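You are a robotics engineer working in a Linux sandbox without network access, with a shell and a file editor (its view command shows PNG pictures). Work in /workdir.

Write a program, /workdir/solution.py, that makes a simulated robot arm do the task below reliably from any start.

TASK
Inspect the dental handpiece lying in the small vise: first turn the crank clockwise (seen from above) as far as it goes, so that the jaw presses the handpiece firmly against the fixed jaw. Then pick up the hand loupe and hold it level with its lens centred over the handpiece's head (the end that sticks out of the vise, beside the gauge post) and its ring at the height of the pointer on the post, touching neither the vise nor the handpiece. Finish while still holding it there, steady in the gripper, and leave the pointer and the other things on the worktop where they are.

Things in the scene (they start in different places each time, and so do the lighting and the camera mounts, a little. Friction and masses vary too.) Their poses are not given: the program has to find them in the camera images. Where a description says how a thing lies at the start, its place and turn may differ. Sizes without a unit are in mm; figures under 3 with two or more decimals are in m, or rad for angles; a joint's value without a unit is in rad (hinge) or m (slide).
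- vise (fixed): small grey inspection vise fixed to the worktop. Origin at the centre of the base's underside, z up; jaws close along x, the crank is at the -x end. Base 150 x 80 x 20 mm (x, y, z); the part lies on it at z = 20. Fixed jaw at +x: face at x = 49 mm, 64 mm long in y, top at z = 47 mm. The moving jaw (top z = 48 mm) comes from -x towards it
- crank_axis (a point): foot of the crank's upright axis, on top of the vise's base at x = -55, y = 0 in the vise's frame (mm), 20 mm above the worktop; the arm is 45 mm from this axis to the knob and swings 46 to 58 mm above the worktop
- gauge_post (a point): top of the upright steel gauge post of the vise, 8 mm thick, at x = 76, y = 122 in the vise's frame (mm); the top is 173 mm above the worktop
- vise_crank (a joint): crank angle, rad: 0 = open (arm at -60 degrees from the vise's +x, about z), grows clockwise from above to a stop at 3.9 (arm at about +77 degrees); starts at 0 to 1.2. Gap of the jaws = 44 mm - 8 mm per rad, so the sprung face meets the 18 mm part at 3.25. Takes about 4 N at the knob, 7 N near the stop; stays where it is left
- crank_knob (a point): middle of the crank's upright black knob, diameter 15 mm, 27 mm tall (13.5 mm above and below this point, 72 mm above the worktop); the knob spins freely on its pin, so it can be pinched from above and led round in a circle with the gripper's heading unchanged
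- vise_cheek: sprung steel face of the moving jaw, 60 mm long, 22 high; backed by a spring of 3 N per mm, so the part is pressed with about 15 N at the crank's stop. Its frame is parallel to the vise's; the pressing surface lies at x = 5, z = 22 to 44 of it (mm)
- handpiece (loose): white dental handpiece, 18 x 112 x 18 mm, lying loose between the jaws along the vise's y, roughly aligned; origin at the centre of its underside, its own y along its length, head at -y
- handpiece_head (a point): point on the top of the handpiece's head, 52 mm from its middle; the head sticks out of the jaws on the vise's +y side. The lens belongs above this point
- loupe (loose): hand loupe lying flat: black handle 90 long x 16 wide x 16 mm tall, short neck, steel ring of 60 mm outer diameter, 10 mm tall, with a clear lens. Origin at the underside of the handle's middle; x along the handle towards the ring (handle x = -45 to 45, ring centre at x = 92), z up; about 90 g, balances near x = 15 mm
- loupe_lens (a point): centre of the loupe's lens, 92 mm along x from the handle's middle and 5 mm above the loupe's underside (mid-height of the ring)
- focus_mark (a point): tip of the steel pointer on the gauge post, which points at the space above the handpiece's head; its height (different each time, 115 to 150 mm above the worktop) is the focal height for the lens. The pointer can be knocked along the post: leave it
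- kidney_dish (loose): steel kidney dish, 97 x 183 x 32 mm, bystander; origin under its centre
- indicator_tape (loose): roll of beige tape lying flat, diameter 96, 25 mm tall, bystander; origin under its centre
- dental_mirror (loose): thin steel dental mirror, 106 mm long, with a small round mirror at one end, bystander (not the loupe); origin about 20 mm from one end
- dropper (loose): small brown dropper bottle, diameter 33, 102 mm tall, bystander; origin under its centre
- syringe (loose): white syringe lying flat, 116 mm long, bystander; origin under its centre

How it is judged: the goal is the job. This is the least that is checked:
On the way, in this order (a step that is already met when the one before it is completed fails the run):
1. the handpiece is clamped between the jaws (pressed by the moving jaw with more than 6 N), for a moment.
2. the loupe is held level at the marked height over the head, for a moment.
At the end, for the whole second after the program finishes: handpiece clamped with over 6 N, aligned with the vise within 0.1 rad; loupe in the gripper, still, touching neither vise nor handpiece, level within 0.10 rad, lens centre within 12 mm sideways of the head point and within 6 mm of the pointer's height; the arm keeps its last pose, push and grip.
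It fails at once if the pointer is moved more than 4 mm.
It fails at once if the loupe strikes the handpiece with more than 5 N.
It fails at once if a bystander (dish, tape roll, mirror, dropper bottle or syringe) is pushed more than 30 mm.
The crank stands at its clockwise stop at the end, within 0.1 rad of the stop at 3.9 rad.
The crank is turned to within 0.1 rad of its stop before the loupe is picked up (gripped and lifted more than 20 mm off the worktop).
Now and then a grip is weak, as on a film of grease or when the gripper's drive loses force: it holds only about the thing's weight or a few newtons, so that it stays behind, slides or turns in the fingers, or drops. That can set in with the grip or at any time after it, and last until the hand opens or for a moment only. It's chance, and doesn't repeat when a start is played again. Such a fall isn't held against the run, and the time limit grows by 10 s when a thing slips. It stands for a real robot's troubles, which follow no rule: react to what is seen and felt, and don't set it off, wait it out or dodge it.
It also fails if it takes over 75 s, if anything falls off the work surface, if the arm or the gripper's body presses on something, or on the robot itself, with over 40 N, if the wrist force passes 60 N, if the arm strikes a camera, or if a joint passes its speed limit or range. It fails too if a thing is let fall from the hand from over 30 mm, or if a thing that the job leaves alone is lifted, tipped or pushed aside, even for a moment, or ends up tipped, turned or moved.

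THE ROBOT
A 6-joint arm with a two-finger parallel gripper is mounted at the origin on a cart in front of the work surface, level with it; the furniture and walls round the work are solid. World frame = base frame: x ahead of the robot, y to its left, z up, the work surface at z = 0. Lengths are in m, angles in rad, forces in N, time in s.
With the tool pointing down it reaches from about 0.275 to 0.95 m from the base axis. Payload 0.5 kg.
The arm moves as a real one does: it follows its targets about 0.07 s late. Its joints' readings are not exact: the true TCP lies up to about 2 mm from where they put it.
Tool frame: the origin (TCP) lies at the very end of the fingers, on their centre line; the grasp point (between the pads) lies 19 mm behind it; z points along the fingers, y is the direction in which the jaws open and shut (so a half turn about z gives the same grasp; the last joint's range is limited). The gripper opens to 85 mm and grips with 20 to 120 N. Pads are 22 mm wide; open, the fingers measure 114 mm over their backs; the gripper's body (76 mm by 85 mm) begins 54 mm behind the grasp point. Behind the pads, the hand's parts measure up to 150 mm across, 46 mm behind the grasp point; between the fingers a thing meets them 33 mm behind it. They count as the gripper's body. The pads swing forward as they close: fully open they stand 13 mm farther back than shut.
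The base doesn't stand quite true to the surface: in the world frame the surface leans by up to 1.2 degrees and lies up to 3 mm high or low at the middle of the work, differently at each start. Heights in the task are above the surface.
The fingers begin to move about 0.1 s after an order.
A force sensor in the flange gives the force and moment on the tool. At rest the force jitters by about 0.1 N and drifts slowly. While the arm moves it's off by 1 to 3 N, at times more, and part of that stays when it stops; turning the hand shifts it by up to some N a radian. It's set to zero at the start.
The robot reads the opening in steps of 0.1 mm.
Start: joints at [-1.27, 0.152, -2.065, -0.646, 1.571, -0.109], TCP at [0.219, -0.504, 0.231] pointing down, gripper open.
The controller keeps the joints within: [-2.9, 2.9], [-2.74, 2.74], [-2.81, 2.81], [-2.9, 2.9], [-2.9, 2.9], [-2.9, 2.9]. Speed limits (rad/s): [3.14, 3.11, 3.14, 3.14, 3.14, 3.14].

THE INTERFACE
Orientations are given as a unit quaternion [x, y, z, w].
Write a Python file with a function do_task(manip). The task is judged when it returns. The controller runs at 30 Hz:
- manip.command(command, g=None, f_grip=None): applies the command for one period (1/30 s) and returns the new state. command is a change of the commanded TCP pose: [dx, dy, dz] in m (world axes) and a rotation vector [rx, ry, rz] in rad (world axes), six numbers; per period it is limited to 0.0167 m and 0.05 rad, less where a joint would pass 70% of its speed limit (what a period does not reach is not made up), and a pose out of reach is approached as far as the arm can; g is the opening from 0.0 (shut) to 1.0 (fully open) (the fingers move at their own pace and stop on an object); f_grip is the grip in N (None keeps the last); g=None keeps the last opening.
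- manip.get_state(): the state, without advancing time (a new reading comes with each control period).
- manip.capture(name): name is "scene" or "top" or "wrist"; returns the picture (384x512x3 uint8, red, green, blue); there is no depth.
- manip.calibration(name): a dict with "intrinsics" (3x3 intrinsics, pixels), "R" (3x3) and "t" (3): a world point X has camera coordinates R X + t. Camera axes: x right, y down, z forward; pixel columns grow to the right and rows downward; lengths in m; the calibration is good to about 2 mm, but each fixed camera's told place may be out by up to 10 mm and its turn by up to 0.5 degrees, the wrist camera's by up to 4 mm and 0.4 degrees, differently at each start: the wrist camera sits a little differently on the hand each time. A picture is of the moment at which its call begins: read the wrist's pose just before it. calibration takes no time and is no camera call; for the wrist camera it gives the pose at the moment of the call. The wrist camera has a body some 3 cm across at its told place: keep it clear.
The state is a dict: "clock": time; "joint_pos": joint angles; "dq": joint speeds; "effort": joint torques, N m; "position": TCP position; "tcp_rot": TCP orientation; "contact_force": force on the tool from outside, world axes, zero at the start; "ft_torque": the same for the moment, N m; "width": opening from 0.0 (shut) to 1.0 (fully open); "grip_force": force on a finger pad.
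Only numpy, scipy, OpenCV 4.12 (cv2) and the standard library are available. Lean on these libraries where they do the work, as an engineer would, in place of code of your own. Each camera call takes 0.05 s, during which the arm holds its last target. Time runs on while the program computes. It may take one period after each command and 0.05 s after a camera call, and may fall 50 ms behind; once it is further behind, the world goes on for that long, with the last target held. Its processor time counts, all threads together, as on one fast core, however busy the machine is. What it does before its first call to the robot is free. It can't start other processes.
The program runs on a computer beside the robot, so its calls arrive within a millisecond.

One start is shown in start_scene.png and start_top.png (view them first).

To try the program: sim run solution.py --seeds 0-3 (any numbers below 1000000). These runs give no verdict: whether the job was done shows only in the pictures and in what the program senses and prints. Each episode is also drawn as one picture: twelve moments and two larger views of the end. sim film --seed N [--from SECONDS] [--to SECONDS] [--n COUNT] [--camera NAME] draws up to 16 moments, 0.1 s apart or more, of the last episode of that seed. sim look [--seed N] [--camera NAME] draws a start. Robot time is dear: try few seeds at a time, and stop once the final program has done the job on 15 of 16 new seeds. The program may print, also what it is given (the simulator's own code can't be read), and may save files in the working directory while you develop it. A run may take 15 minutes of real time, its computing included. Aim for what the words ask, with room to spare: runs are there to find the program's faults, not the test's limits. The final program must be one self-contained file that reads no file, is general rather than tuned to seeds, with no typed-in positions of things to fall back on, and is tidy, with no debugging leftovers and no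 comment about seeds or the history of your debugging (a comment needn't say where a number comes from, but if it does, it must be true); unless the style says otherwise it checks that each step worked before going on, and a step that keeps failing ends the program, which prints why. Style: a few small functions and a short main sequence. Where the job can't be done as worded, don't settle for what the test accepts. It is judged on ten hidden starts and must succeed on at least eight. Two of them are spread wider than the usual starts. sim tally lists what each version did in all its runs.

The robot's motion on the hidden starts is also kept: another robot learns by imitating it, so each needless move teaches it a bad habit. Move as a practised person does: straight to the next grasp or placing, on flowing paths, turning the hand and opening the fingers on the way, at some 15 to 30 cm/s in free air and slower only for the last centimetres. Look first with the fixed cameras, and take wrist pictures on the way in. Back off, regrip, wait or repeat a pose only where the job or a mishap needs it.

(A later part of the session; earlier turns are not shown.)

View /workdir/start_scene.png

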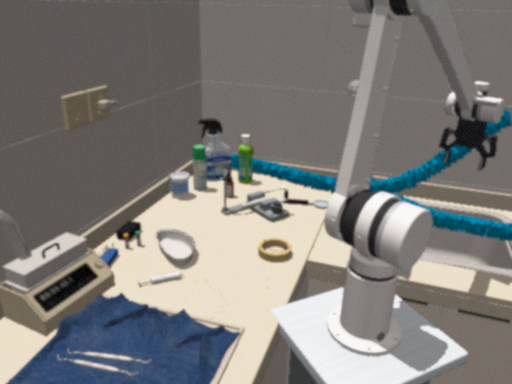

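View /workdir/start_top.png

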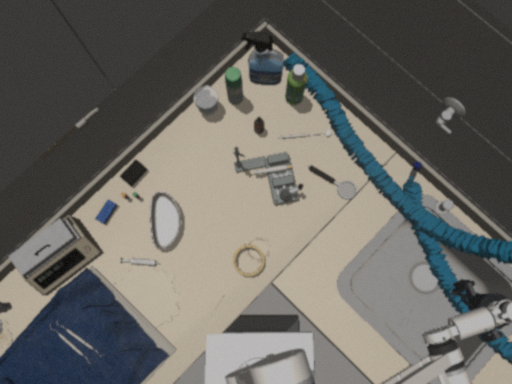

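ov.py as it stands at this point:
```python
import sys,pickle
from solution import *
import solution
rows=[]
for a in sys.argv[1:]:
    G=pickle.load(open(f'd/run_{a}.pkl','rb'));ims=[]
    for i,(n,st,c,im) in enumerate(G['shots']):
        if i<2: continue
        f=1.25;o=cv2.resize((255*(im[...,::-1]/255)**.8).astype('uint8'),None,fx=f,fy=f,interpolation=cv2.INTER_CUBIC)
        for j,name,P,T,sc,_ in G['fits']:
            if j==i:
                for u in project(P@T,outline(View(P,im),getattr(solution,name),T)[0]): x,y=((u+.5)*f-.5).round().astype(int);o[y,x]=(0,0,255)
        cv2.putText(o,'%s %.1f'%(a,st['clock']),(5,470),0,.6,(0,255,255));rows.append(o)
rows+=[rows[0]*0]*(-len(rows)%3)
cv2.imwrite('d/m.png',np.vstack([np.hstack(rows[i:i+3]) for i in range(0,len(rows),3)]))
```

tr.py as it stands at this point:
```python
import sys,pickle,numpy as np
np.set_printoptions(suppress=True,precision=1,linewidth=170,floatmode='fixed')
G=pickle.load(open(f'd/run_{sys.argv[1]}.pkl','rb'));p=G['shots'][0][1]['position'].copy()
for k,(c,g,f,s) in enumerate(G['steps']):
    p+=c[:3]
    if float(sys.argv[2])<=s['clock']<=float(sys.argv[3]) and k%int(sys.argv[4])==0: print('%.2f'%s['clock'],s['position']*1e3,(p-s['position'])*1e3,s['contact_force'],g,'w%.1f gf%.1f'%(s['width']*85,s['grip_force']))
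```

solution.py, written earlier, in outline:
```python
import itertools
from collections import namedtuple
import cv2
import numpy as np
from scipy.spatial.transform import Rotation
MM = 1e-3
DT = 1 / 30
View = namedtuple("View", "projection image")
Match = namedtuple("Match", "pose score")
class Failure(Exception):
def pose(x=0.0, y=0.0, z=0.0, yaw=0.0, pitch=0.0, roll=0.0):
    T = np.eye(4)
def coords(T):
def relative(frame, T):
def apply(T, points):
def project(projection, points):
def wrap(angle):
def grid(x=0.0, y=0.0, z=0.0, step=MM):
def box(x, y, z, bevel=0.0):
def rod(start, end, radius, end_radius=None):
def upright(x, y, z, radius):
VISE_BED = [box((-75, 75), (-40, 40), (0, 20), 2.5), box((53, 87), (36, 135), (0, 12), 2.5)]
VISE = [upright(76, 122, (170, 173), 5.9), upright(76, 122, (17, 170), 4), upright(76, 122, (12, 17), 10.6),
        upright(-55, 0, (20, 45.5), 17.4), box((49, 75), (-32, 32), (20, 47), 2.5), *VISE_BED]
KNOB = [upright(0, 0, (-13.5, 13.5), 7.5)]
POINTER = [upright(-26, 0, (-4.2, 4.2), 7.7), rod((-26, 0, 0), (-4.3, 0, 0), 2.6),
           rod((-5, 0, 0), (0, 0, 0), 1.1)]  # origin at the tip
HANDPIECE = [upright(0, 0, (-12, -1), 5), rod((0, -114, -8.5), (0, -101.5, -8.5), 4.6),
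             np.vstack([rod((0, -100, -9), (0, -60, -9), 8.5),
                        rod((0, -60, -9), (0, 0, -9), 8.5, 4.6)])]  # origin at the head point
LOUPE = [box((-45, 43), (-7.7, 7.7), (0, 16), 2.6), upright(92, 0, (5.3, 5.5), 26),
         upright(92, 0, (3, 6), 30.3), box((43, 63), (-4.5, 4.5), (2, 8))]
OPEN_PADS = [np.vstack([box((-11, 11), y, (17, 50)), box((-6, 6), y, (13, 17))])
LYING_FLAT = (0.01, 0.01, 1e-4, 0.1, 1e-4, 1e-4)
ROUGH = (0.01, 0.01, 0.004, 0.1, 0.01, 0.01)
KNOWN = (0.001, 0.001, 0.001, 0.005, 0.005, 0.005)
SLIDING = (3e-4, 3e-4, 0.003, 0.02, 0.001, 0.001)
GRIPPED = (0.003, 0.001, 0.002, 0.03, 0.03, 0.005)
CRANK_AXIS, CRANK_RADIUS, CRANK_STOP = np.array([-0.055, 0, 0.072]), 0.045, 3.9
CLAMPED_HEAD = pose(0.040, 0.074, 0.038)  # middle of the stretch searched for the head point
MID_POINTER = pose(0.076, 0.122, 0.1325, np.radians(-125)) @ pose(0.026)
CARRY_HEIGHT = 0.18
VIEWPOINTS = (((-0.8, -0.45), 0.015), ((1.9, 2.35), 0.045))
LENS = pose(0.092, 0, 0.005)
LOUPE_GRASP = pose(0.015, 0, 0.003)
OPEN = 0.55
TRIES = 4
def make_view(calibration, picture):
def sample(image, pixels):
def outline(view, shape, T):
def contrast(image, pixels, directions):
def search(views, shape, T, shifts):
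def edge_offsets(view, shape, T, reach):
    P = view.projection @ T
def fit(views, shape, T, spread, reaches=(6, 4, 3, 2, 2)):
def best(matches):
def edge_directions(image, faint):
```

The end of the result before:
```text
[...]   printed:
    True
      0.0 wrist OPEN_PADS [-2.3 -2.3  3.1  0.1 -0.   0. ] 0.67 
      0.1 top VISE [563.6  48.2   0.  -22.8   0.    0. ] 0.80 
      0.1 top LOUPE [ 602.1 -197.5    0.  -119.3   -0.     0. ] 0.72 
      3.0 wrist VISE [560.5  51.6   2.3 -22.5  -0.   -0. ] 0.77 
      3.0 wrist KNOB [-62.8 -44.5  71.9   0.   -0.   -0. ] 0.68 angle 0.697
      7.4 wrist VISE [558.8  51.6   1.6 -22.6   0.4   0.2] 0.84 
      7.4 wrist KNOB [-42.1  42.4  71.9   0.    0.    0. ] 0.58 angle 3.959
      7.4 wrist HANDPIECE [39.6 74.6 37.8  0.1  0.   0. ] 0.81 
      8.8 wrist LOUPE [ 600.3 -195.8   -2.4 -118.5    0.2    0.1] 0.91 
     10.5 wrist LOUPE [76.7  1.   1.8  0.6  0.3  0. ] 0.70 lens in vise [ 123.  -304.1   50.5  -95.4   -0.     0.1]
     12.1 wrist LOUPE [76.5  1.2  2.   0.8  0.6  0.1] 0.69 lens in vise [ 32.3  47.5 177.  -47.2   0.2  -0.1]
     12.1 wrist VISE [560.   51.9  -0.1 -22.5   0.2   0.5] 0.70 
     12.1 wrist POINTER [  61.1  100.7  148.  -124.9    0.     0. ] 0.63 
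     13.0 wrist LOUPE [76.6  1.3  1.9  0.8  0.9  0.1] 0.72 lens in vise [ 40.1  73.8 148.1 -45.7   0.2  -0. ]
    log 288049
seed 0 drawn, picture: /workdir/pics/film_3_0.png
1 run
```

```bash
cd /workdir; python ov.py 288049; python tr.py 288049 2.8 10.8 2
```

View /workdir/d/m.png

View /workdir/pics/film_3_0.png

```text
2.82 [442.4 -64.7 168.0] [ 9.9 16.1 -4.5] [-5.3 -0.2 -0.0] 0.55 w46.8 gf0.0
2.88 [450.8 -48.3 165.7] [ 9.9 16.1 -4.6] [-5.3 -1.9  0.0] 0.55 w46.8 gf0.0
2.95 [459.2 -31.9 163.3] [ 9.8 15.9 -4.6] [-5.2 -0.6  0.8] 0.55 w46.8 gf0.0
3.02 [467.4 -16.0 160.9] [ 8.8 14.0 -4.3] [-6.6 -2.8  0.9] 0.55 w46.8 gf0.0
3.13 [477.8   3.9 157.4] [ 4.3  6.1 -3.6] [-6.1 -1.4 -0.8] 0.55 w46.8 gf0.0
3.20 [481.5  10.4 155.8] [ 5.0 10.1 -8.7] [-7.3 -2.4  0.3] 0.55 w46.8 gf0.0
3.27 [486.6  19.7 151.0] [  2.5   9.1 -14.0] [-5.8 -1.0  1.9] 0.55 w46.8 gf0.0
3.33 [489.9  27.9 141.3] [ -0.3   5.8 -16.4] [-6.4 -0.8 -1.0] 0.55 w46.8 gf0.0
3.40 [492.6  32.9 130.2] [ -4.3   2.0 -16.5] [-6.7 -0.7  0.8] 0.55 w46.8 gf0.0
3.47 [491.9  34.4 118.4] [ -4.2   0.5 -12.9] [-6.9 -0.1 -0.2] 0.55 w46.8 gf0.0
3.53 [490.1  34.5 108.6] [ -2.9   0.3 -11.1] [-6.1 -0.6 -1.9] 0.55 w46.8 gf0.0
3.60 [489.7  34.5 101.0] [ -3.1   0.2 -11.6] [-7.2 -1.2 -1.4] 0.55 w46.8 gf0.0
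3.67 [489.8  34.5  93.7] [ -3.6   0.2 -12.3] [-6.9 -1.1 -0.2] 0.55 w46.8 gf0.0
3.73 [489.6  34.5  86.0] [ -3.8   0.1 -11.8] [-6.3 -0.9 -0.5] 0.55 w46.8 gf0.0
3.80 [488.8  34.6  78.4] [-3.2  0.1 -7.6] [-6.1 -1.7 -0.0] 0.55 w46.8 gf0.0
3.87 [487.4  34.7  73.1] [-1.9 -0.0 -3.5] [-6.5 -1.1 -1.1] 0.55 w46.8 gf0.0
3.93 [486.8  34.7  71.3] [-1.3 -0.1 -1.9] [-7.0 -0.6 -1.0] 0.55 w46.8 gf0.0
4.00 [486.8  34.6  71.3] [-1.3  0.0 -1.9] [-7.1 -0.6 -0.2] 0.0 w46.8 gf0.0
4.07 [486.8  34.6  71.3] [-1.3  0.0 -1.9] [-6.7 -0.6  0.3] 0.0 w43.2 gf0.0
4.13 [486.6  34.6  71.2] [-1.1  0.0 -1.8] [-6.5 -1.3  0.1] 0.0 w33.5 gf0.0
4.20 [486.4  34.6  71.1] [-0.9  0.0 -1.7] [-6.5 -0.6  0.1] 0.0 w23.5 gf0.0
4.27 [486.0  31.3  71.0] [-0.5  3.3 -1.7] [-14.9 -20.4  11.3] 0.0 w13.8 gf18.1
4.33 [486.0  31.2  71.1] [-0.5  3.4 -1.7] [-15.0 -12.3  12.8] 0.0 w13.0 gf43.4
4.40 [485.9  31.2  71.0] [-1.9  3.2 -0.8] [-13.7 -12.3  13.1] 0.0 w13.0 gf43.4
4.47 [485.6  31.4  71.2] [-4.1  4.0 -0.1] [ -6.4 -11.0   6.1] 0.0 w13.0 gf42.5
4.53 [483.3  32.6  71.3] [-5.3  5.3  0.1] [-3.2 -5.5  1.5] 0.0 w13.0 gf41.9
4.60 [479.9  35.0  71.4] [-6.0  7.3  0.1] [-1.4 -3.3 -1.1] 0.0 w13.0 gf41.6
4.67 [475.7  38.9  71.4] [-5.9  9.3  0.1] [-5.1 -7.9  2.2] 0.0 w13.0 gf42.0
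4.73 [471.4  44.1  71.4] [-4.8 10.5  0.3] [-7.1 -9.1  6.9] 0.0 w13.0 gf42.4
4.80 [467.6  50.4  71.4] [-3.3 11.0  0.8] [-9.7 -8.7  6.6] 0.0 w13.0 gf42.5
4.87 [464.8  57.4  71.6] [-1.6 11.2  1.0] [-8.6 -8.2  3.7] 0.0 w13.0 gf42.2
4.93 [463.3  64.6  71.7] [ 0.0 11.1  1.0] [-9.1 -5.8  2.3] 0.0 w13.0 gf42.0
5.00 [462.7  71.8  72.0] [ 2.0 10.9  0.8] [ 1.8 -7.0 -6.4] 0.0 w13.0 gf41.1
5.07 [463.5  78.6  72.4] [ 4.4 10.9 -0.2] [  5.3  -9.1 -18.7] 0.0 w13.0 gf39.9
5.13 [465.6  85.4  71.9] [ 6.5 10.4 -0.7] [-13.1  -5.6   3.2] 0.0 w13.0 gf42.3
5.20 [469.2  93.0  71.6] [7.0 8.4 0.2] [-17.9  -1.9  15.8] 0.0 w13.0 gf43.5
5.27 [473.3  99.1  72.0] [7.8 7.3 0.9] [-11.3  -4.3   5.5] 0.0 w13.0 gf42.3
5.33 [477.6 103.6  72.2] [9.5 6.7 0.8] [-10.6  -4.4  -2.2] 0.0 w13.0 gf41.6
5.40 [483.0 107.7  72.1] [10.8  5.5  0.9] [-13.8  -0.3   1.2] 0.0 w13.0 gf42.0
5.47 [489.5 111.3  72.1] [11.2  3.9  1.0] [-14.1   1.3   3.4] 0.0 w13.0 gf42.1
5.53 [496.5 113.7  72.2] [11.3  2.3  1.1] [-12.7   2.0   2.6] 0.0 w13.0 gf42.0
5.60 [503.7 114.9  72.2] [11.2  0.8  1.1] [-12.7   3.6   1.4] 0.0 w13.0 gf41.8
5.67 [510.3 115.3  72.1] [ 9.9 -0.5  1.2] [-10.7  -2.1   1.5] 0.0 w13.0 gf41.8
5.73 [515.6 114.7  72.0] [ 8.5 -1.3  1.4] [-11.7  -4.3   3.5] 0.0 w13.0 gf42.0
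5.80 [519.4 113.8  72.0] [ 7.5 -1.7  1.5] [-12.6  -1.2   1.7] 0.0 w13.0 gf41.9
5.87 [522.0 113.0  72.1] [ 7.0 -1.9  1.5] [-12.0   0.2   0.7] 0.0 w13.0 gf41.8
5.93 [523.9 112.3  72.1] [ 6.6 -2.0  1.5] [-11.8   0.9   0.5] 0.0 w13.0 gf41.8
6.00 [525.3 111.7  72.1] [ 6.4 -2.1  1.5] [-11.7   1.7   0.6] 0.0 w13.0 gf41.8
6.07 [526.4 111.3  72.1] [ 6.2 -2.2  1.5] [-12.2   2.2   0.3] 0.0 w13.0 gf41.8
6.13 [527.2 110.9  72.1] [ 6.2 -2.3  1.5] [-12.6   2.1  -0.5] 0.0 w13.0 gf41.8
6.20 [528.1 110.5  72.1] [ 6.2 -2.5  1.5] [-11.9   2.5  -0.2] 0.0 w13.0 gf41.7
6.27 [528.9 110.0  72.1] [ 6.3 -2.7  1.5] [-12.3   2.3  -0.8] 0.0 w13.0 gf41.7
6.33 [529.8 109.5  72.1] [ 6.2 -2.8  1.5] [-12.0   3.1  -0.4] 0.0 w13.0 gf41.7
6.40 [530.6 109.0  72.1] [ 6.2 -3.0  1.5] [-11.7   3.4  -0.8] 0.0 w13.0 gf41.7
6.47 [531.4 108.5  72.1] [ 6.2 -3.1  1.5] [-12.1   3.8  -0.5] 0.0 w13.0 gf41.7
6.53 [532.3 108.0  72.1] [ 6.2 -3.3  1.5] [-11.9   3.7  -0.7] 0.0 w13.0 gf41.7
6.60 [533.1 107.5  72.1] [ 6.1 -3.5  1.5] [-11.6   4.3  -1.0] 0.0 w13.0 gf41.6
6.67 [533.9 106.9  72.1] [ 6.1 -3.6  1.5] [-11.0   5.1  -1.3] 0.0 w13.0 gf41.6
6.73 [534.4 106.6  72.0] [ 6.3 -4.1  1.6] [-14.7   6.7   2.2] 0.0 w13.0 gf42.0
6.80 [534.5 106.5  71.8] [ 6.9 -4.8  1.9] [-18.8   8.5   5.8] 0.0 w13.0 gf42.3
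6.87 [534.6 106.5  71.8] [ 6.9 -4.7  2.0] [-20.0   9.6   6.4] 0.55 w13.0 gf42.4
6.93 [535.1 105.5  72.0] [ 6.4 -3.8  1.8] [-6.0 -0.2 -0.2] 0.55 w16.5 gf0.3
7.00 [537.1 103.8  73.0] [ 4.3 -2.0  0.8] [-7.4 -0.7 -0.9] 0.55 w26.3 gf0.0
7.07 [538.9 103.0  73.8] [ 2.5 -1.2  1.0] [-7.1 -1.0 -0.3] 0.55 w36.1 gf0.0
7.13 [539.7 102.4  74.3] [ 1.4 -0.5  6.1] [-6.8 -0.5 -0.1] 0.55 w45.7 gf0.0
7.20 [538.3 101.8  76.5] [ 2.5  0.3 14.0] [-6.6 -0.4 -2.1] 0.55 w46.8 gf0.0
7.27 [537.3 101.7  85.2] [ 2.8  0.7 19.7] [-7.0  0.0 -1.7] 0.55 w46.8 gf0.0
7.33 [537.1 101.7  99.7] [ 2.4  1.0 20.6] [-6.3 -1.6 -1.4] 0.55 w46.8 gf0.0
7.40 [537.8 101.7 116.9] [ 1.1  1.3 16.0] [-6.8 -0.8  1.3] 0.55 w46.8 gf0.0
7.52 [540.1 101.8 136.9] [-1.1 -1.2  5.9] [-5.6 -0.2  0.5] 0.55 w46.8 gf0.0
7.58 [538.2 100.0 141.3] [ 1.5 -5.2  8.5] [-5.6  0.0 -1.9] 0.55 w46.8 gf0.0
7.65 [538.6  94.7 147.6] [ 2.5 -9.0  6.5] [-7.2 -0.5 -0.4] 0.55 w46.8 gf0.0
7.72 [540.7  85.8 153.0] [  2.6 -12.5   2.5] [-6.0  1.0 -0.2] 0.55 w46.8 gf0.0
7.78 [543.3  73.4 155.1] [  2.8 -15.7  -1.3] [-4.6  1.9 -0.3] 0.55 w46.8 gf0.0
7.85 [545.6  57.8 154.9] [  3.5 -17.4  -4.3] [-3.6  0.8  0.7] 0.55 w46.8 gf0.0
7.92 [548.6  40.4 152.6] [  3.8 -17.4  -5.3] [-4.4  3.2  1.3] 0.55 w46.8 gf0.0
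7.98 [551.6  22.8 149.0] [  3.9 -17.1  -5.0] [-4.9 -0.1 -0.0] 0.55 w46.8 gf0.0
8.05 [554.5   5.3 145.2] [  4.1 -16.9  -4.5] [-2.8  1.4 -1.5] 0.55 w46.8 gf0.0
8.12 [557.6 -12.1 141.7] [  4.2 -16.9  -4.3] [-2.5  0.8  0.4] 0.55 w46.8 gf0.0
8.18 [560.8 -29.4 138.4] [  4.1 -16.9  -4.3] [-1.0  1.5 -0.0] 0.55 w46.8 gf0.0
8.25 [564.0 -46.7 135.2] [  4.1 -17.0  -4.3] [ 0.3 -0.8 -0.3] 0.55 w46.8 gf0.0
8.32 [567.2 -64.0 131.9] [  4.0 -17.0  -4.3] [ 0.5 -0.7  0.0] 0.55 w46.8 gf0.0
8.38 [570.3 -81.3 128.6] [  4.0 -17.0  -4.4] [ 0.5 -0.5  1.1] 0.55 w46.8 gf0.0
8.45 [573.5 -98.6 125.4] [  4.0 -17.0  -4.4] [ 0.6 -0.6  0.4] 0.55 w46.8 gf0.0
8.52 [ 576.7 -115.9  122.1] [  4.0 -17.1  -4.4] [ 1.6 -0.2 -0.1] 0.55 w46.8 gf0.0
8.58 [ 579.9 -133.2  118.8] [  3.9 -17.1  -4.4] [ 3.7 -1.4 -1.9] 0.55 w46.8 gf0.0
8.65 [ 583.1 -150.5  115.6] [  3.7 -16.4  -4.3] [ 4.0 -5.1 -1.8] 0.55 w46.8 gf0.0
8.72 [ 586.4 -167.2  112.6] [  3.0 -13.8  -4.0] [ 5.3 -3.7  1.2] 0.55 w46.8 gf0.0
8.78 [ 589.3 -181.6  110.0] [  2.1 -10.9  -3.5] [ 7.3 -3.5 -0.2] 0.55 w46.8 gf0.0
8.90 [ 592.0 -195.6  106.9] [ 1.1 -6.3 -5.5] [ 5.2 -3.8 -0.3] 0.55 w46.8 gf0.0
8.97 [ 592.9 -202.0  103.4] [  1.4  -7.1 -11.0] [ 4.6 -5.3  1.7] 0.55 w46.8 gf0.0
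9.03 [ 594.9 -209.5   96.0] [ -0.0  -4.2 -15.9] [ 5.9 -6.1  2.9] 0.55 w46.8 gf0.0
9.10 [ 595.8 -214.3   83.8] [ -1.0  -0.1 -18.0] [ 5.4 -5.6  0.2] 0.55 w46.8 gf0.0
9.17 [ 596.1 -215.5   69.2] [ -2.0   3.1 -16.3] [ 6.4 -4.7 -0.6] 0.55 w46.8 gf0.0
9.23 [ 596.2 -215.5   55.9] [ -2.5   4.7 -13.2] [ 5.7 -4.2 -1.1] 0.55 w46.8 gf0.0
9.30 [ 595.1 -215.0   44.9] [ -1.5   4.5 -10.2] [ 5.6 -4.9 -1.4] 0.55 w46.8 gf0.0
9.37 [ 594.7 -214.7   36.7] [ -1.2   4.6 -10.0] [ 6.0 -4.2 -0.7] 0.55 w46.8 gf0.0
9.43 [ 594.8 -214.2   29.3] [ -1.4   4.4 -10.6] [ 5.3 -4.0  0.7] 0.55 w46.8 gf0.0
9.50 [ 594.7 -213.2   21.3] [ -1.4   3.8 -10.6] [ 5.5 -4.1 -0.1] 0.55 w46.8 gf0.0
9.57 [ 594.3 -212.0   12.7] [-1.1  2.9 -8.3] [ 5.9 -4.7  0.1] 0.55 w46.8 gf0.0
9.63 [ 593.3 -210.8    5.0] [-0.1  1.7 -3.2] [ 6.5 -4.7 -0.7] 0.55 w46.8 gf0.0
9.70 [ 592.7 -210.0    1.0] [ 0.5  1.0 -0.1] [ 5.8 -4.8 -1.1] 0.55 w46.8 gf0.0
9.77 [ 593.0 -209.8    0.5] [0.2 0.8 0.2] [ 5.3 -4.6 -0.0] 0.0 w46.8 gf0.0
9.83 [ 593.2 -209.7    0.7] [-0.0  0.8  0.0] [ 5.9 -5.0  0.2] 0.0 w46.8 gf0.0
9.90 [ 593.2 -209.6    0.7] [-0.1  0.7  0.0] [ 5.7 -4.8 -0.1] 0.0 w38.4 gf0.0
9.97 [ 593.2 -209.6    0.6] [-0.1  0.6  0.0] [ 5.5 -5.1 -0.2] 0.0 w28.6 gf0.0
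10.03 [ 593.2 -209.5    0.6] [-0.1  0.6  0.0] [ 5.0 -4.5 -0.8] 0.0 w18.6 gf0.0
10.10 [ 593.5 -209.6    0.9] [-0.3  0.7 -0.2] [ 5.0 -4.4  4.2] 0.0 w14.3 gf61.8
10.17 [ 593.5 -209.6    0.9] [-0.3  0.7  3.1] [ 6.3 -4.7 -0.5] 0.0 w14.3 gf61.3
10.23 [ 592.3 -209.1    2.2] [0.8 0.1 9.6] [ 5.1 -4.2 -2.5] 0.0 w14.3 gf61.2
10.30 [ 591.0 -208.5    8.5] [ 2.1 -0.5 15.5] [ 5.9 -4.6 -2.4] 0.0 w14.3 gf61.2
10.37 [ 591.1 -208.5   21.0] [ 2.1 -0.4 19.7] [ 5.7 -5.2 -3.4] 0.0 w14.3 gf61.2
10.43 [ 591.5 -208.7   38.2] [ 1.7 -0.2 21.1] [ 6.3 -3.9 -2.5] 0.0 w14.3 gf61.2
10.55 [ 593.3 -209.5   70.1] [-0.2  1.5  7.2] [ 6.9 -4.9  2.4] 0.0 w14.3 gf61.3
10.62 [ 592.0 -207.9   78.9] [ 1.0  4.3 13.7] [ 5.8 -5.7 -2.6] 0.0 w14.3 gf61.2
10.68 [ 591.4 -203.6   90.9] [ 1.4  7.9 14.2] [ 6.3 -5.2 -0.5] 0.0 w14.3 gf61.2
10.75 [ 592.8 -196.6  105.2] [-0.3 12.1  9.6] [ 5.2 -6.7  0.5] 0.0 w14.3 gf61.2
```

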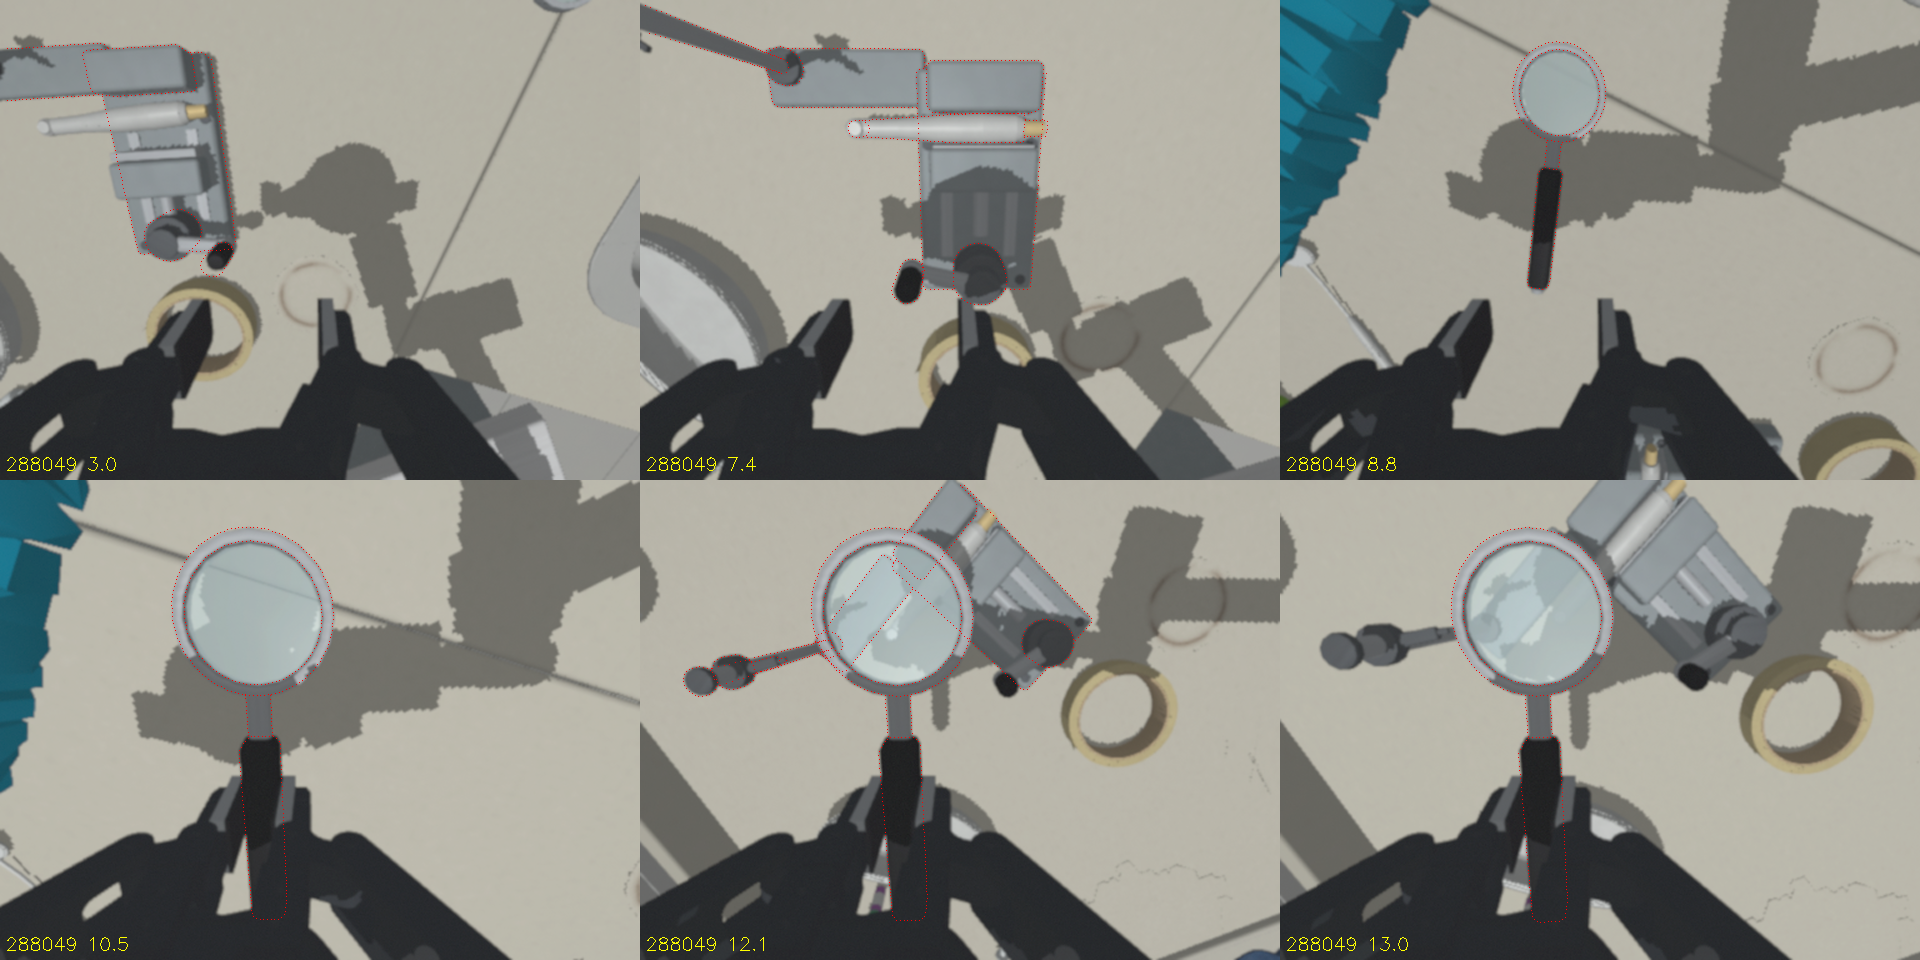

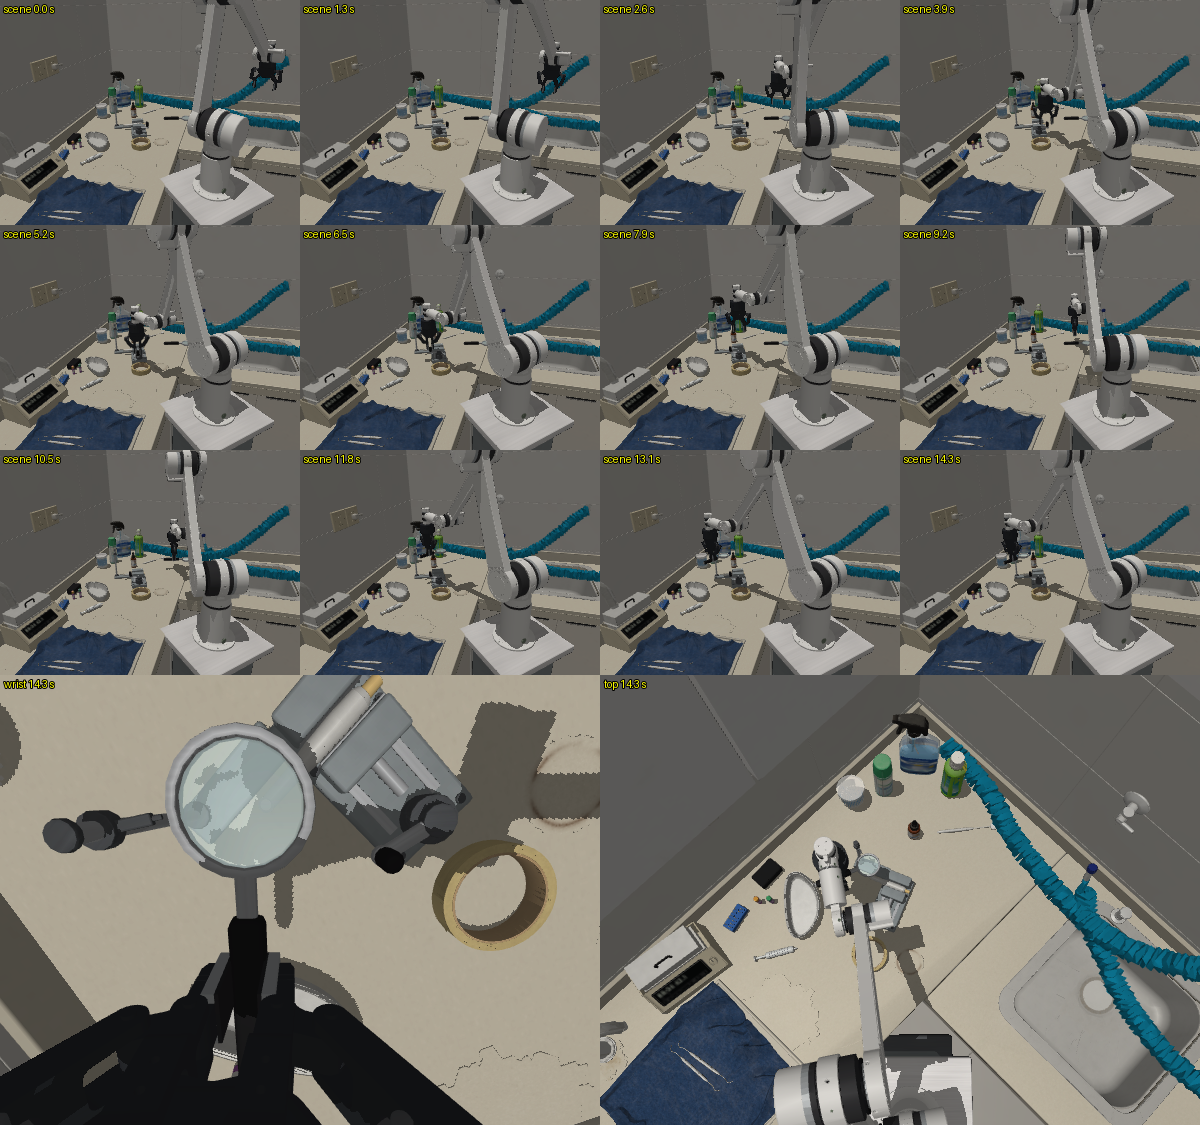

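```bash
cd /workdir; cat > zo.py <<'E'
import sys,pickle
from solution import *
import solution
out=[]
for a in sys.argv[1:]:
    a,i,x,y,w=map(int,a.split(','));G=pickle.load(open(f'd/run_{a}.pkl','rb'));im=G['shots'][i][3];f=900/w
    o=cv2.resize((255*(im[y:y+w,x:x+w,::-1]/255)**.6).astype('uint8'),(900,900),interpolation=cv2.INTER_CUBIC)
    for j,name,P,T,sc,_ in G['fits']:
        if j==i:
            for u in project(P@T,outline(View(P,im),getattr(solution,name),T)[0]): cv2.circle(o,tuple(((u-(x,y)+.5)*f).astype(int).tolist()),2,(0,0,255) if name=='VISE' else (0,255,0),-1)
    out.append(o)
cv2.imwrite('d/m.png',np.hstack(out))
E
python zo.py 288049,2,0,20,220 288049,6,20,90,130; sim film --seed 0 --from 14 --n 1 --camera scene
```

View /workdir/d/m.png

```text
picture: /workdir/pics/part_0_0.png
```

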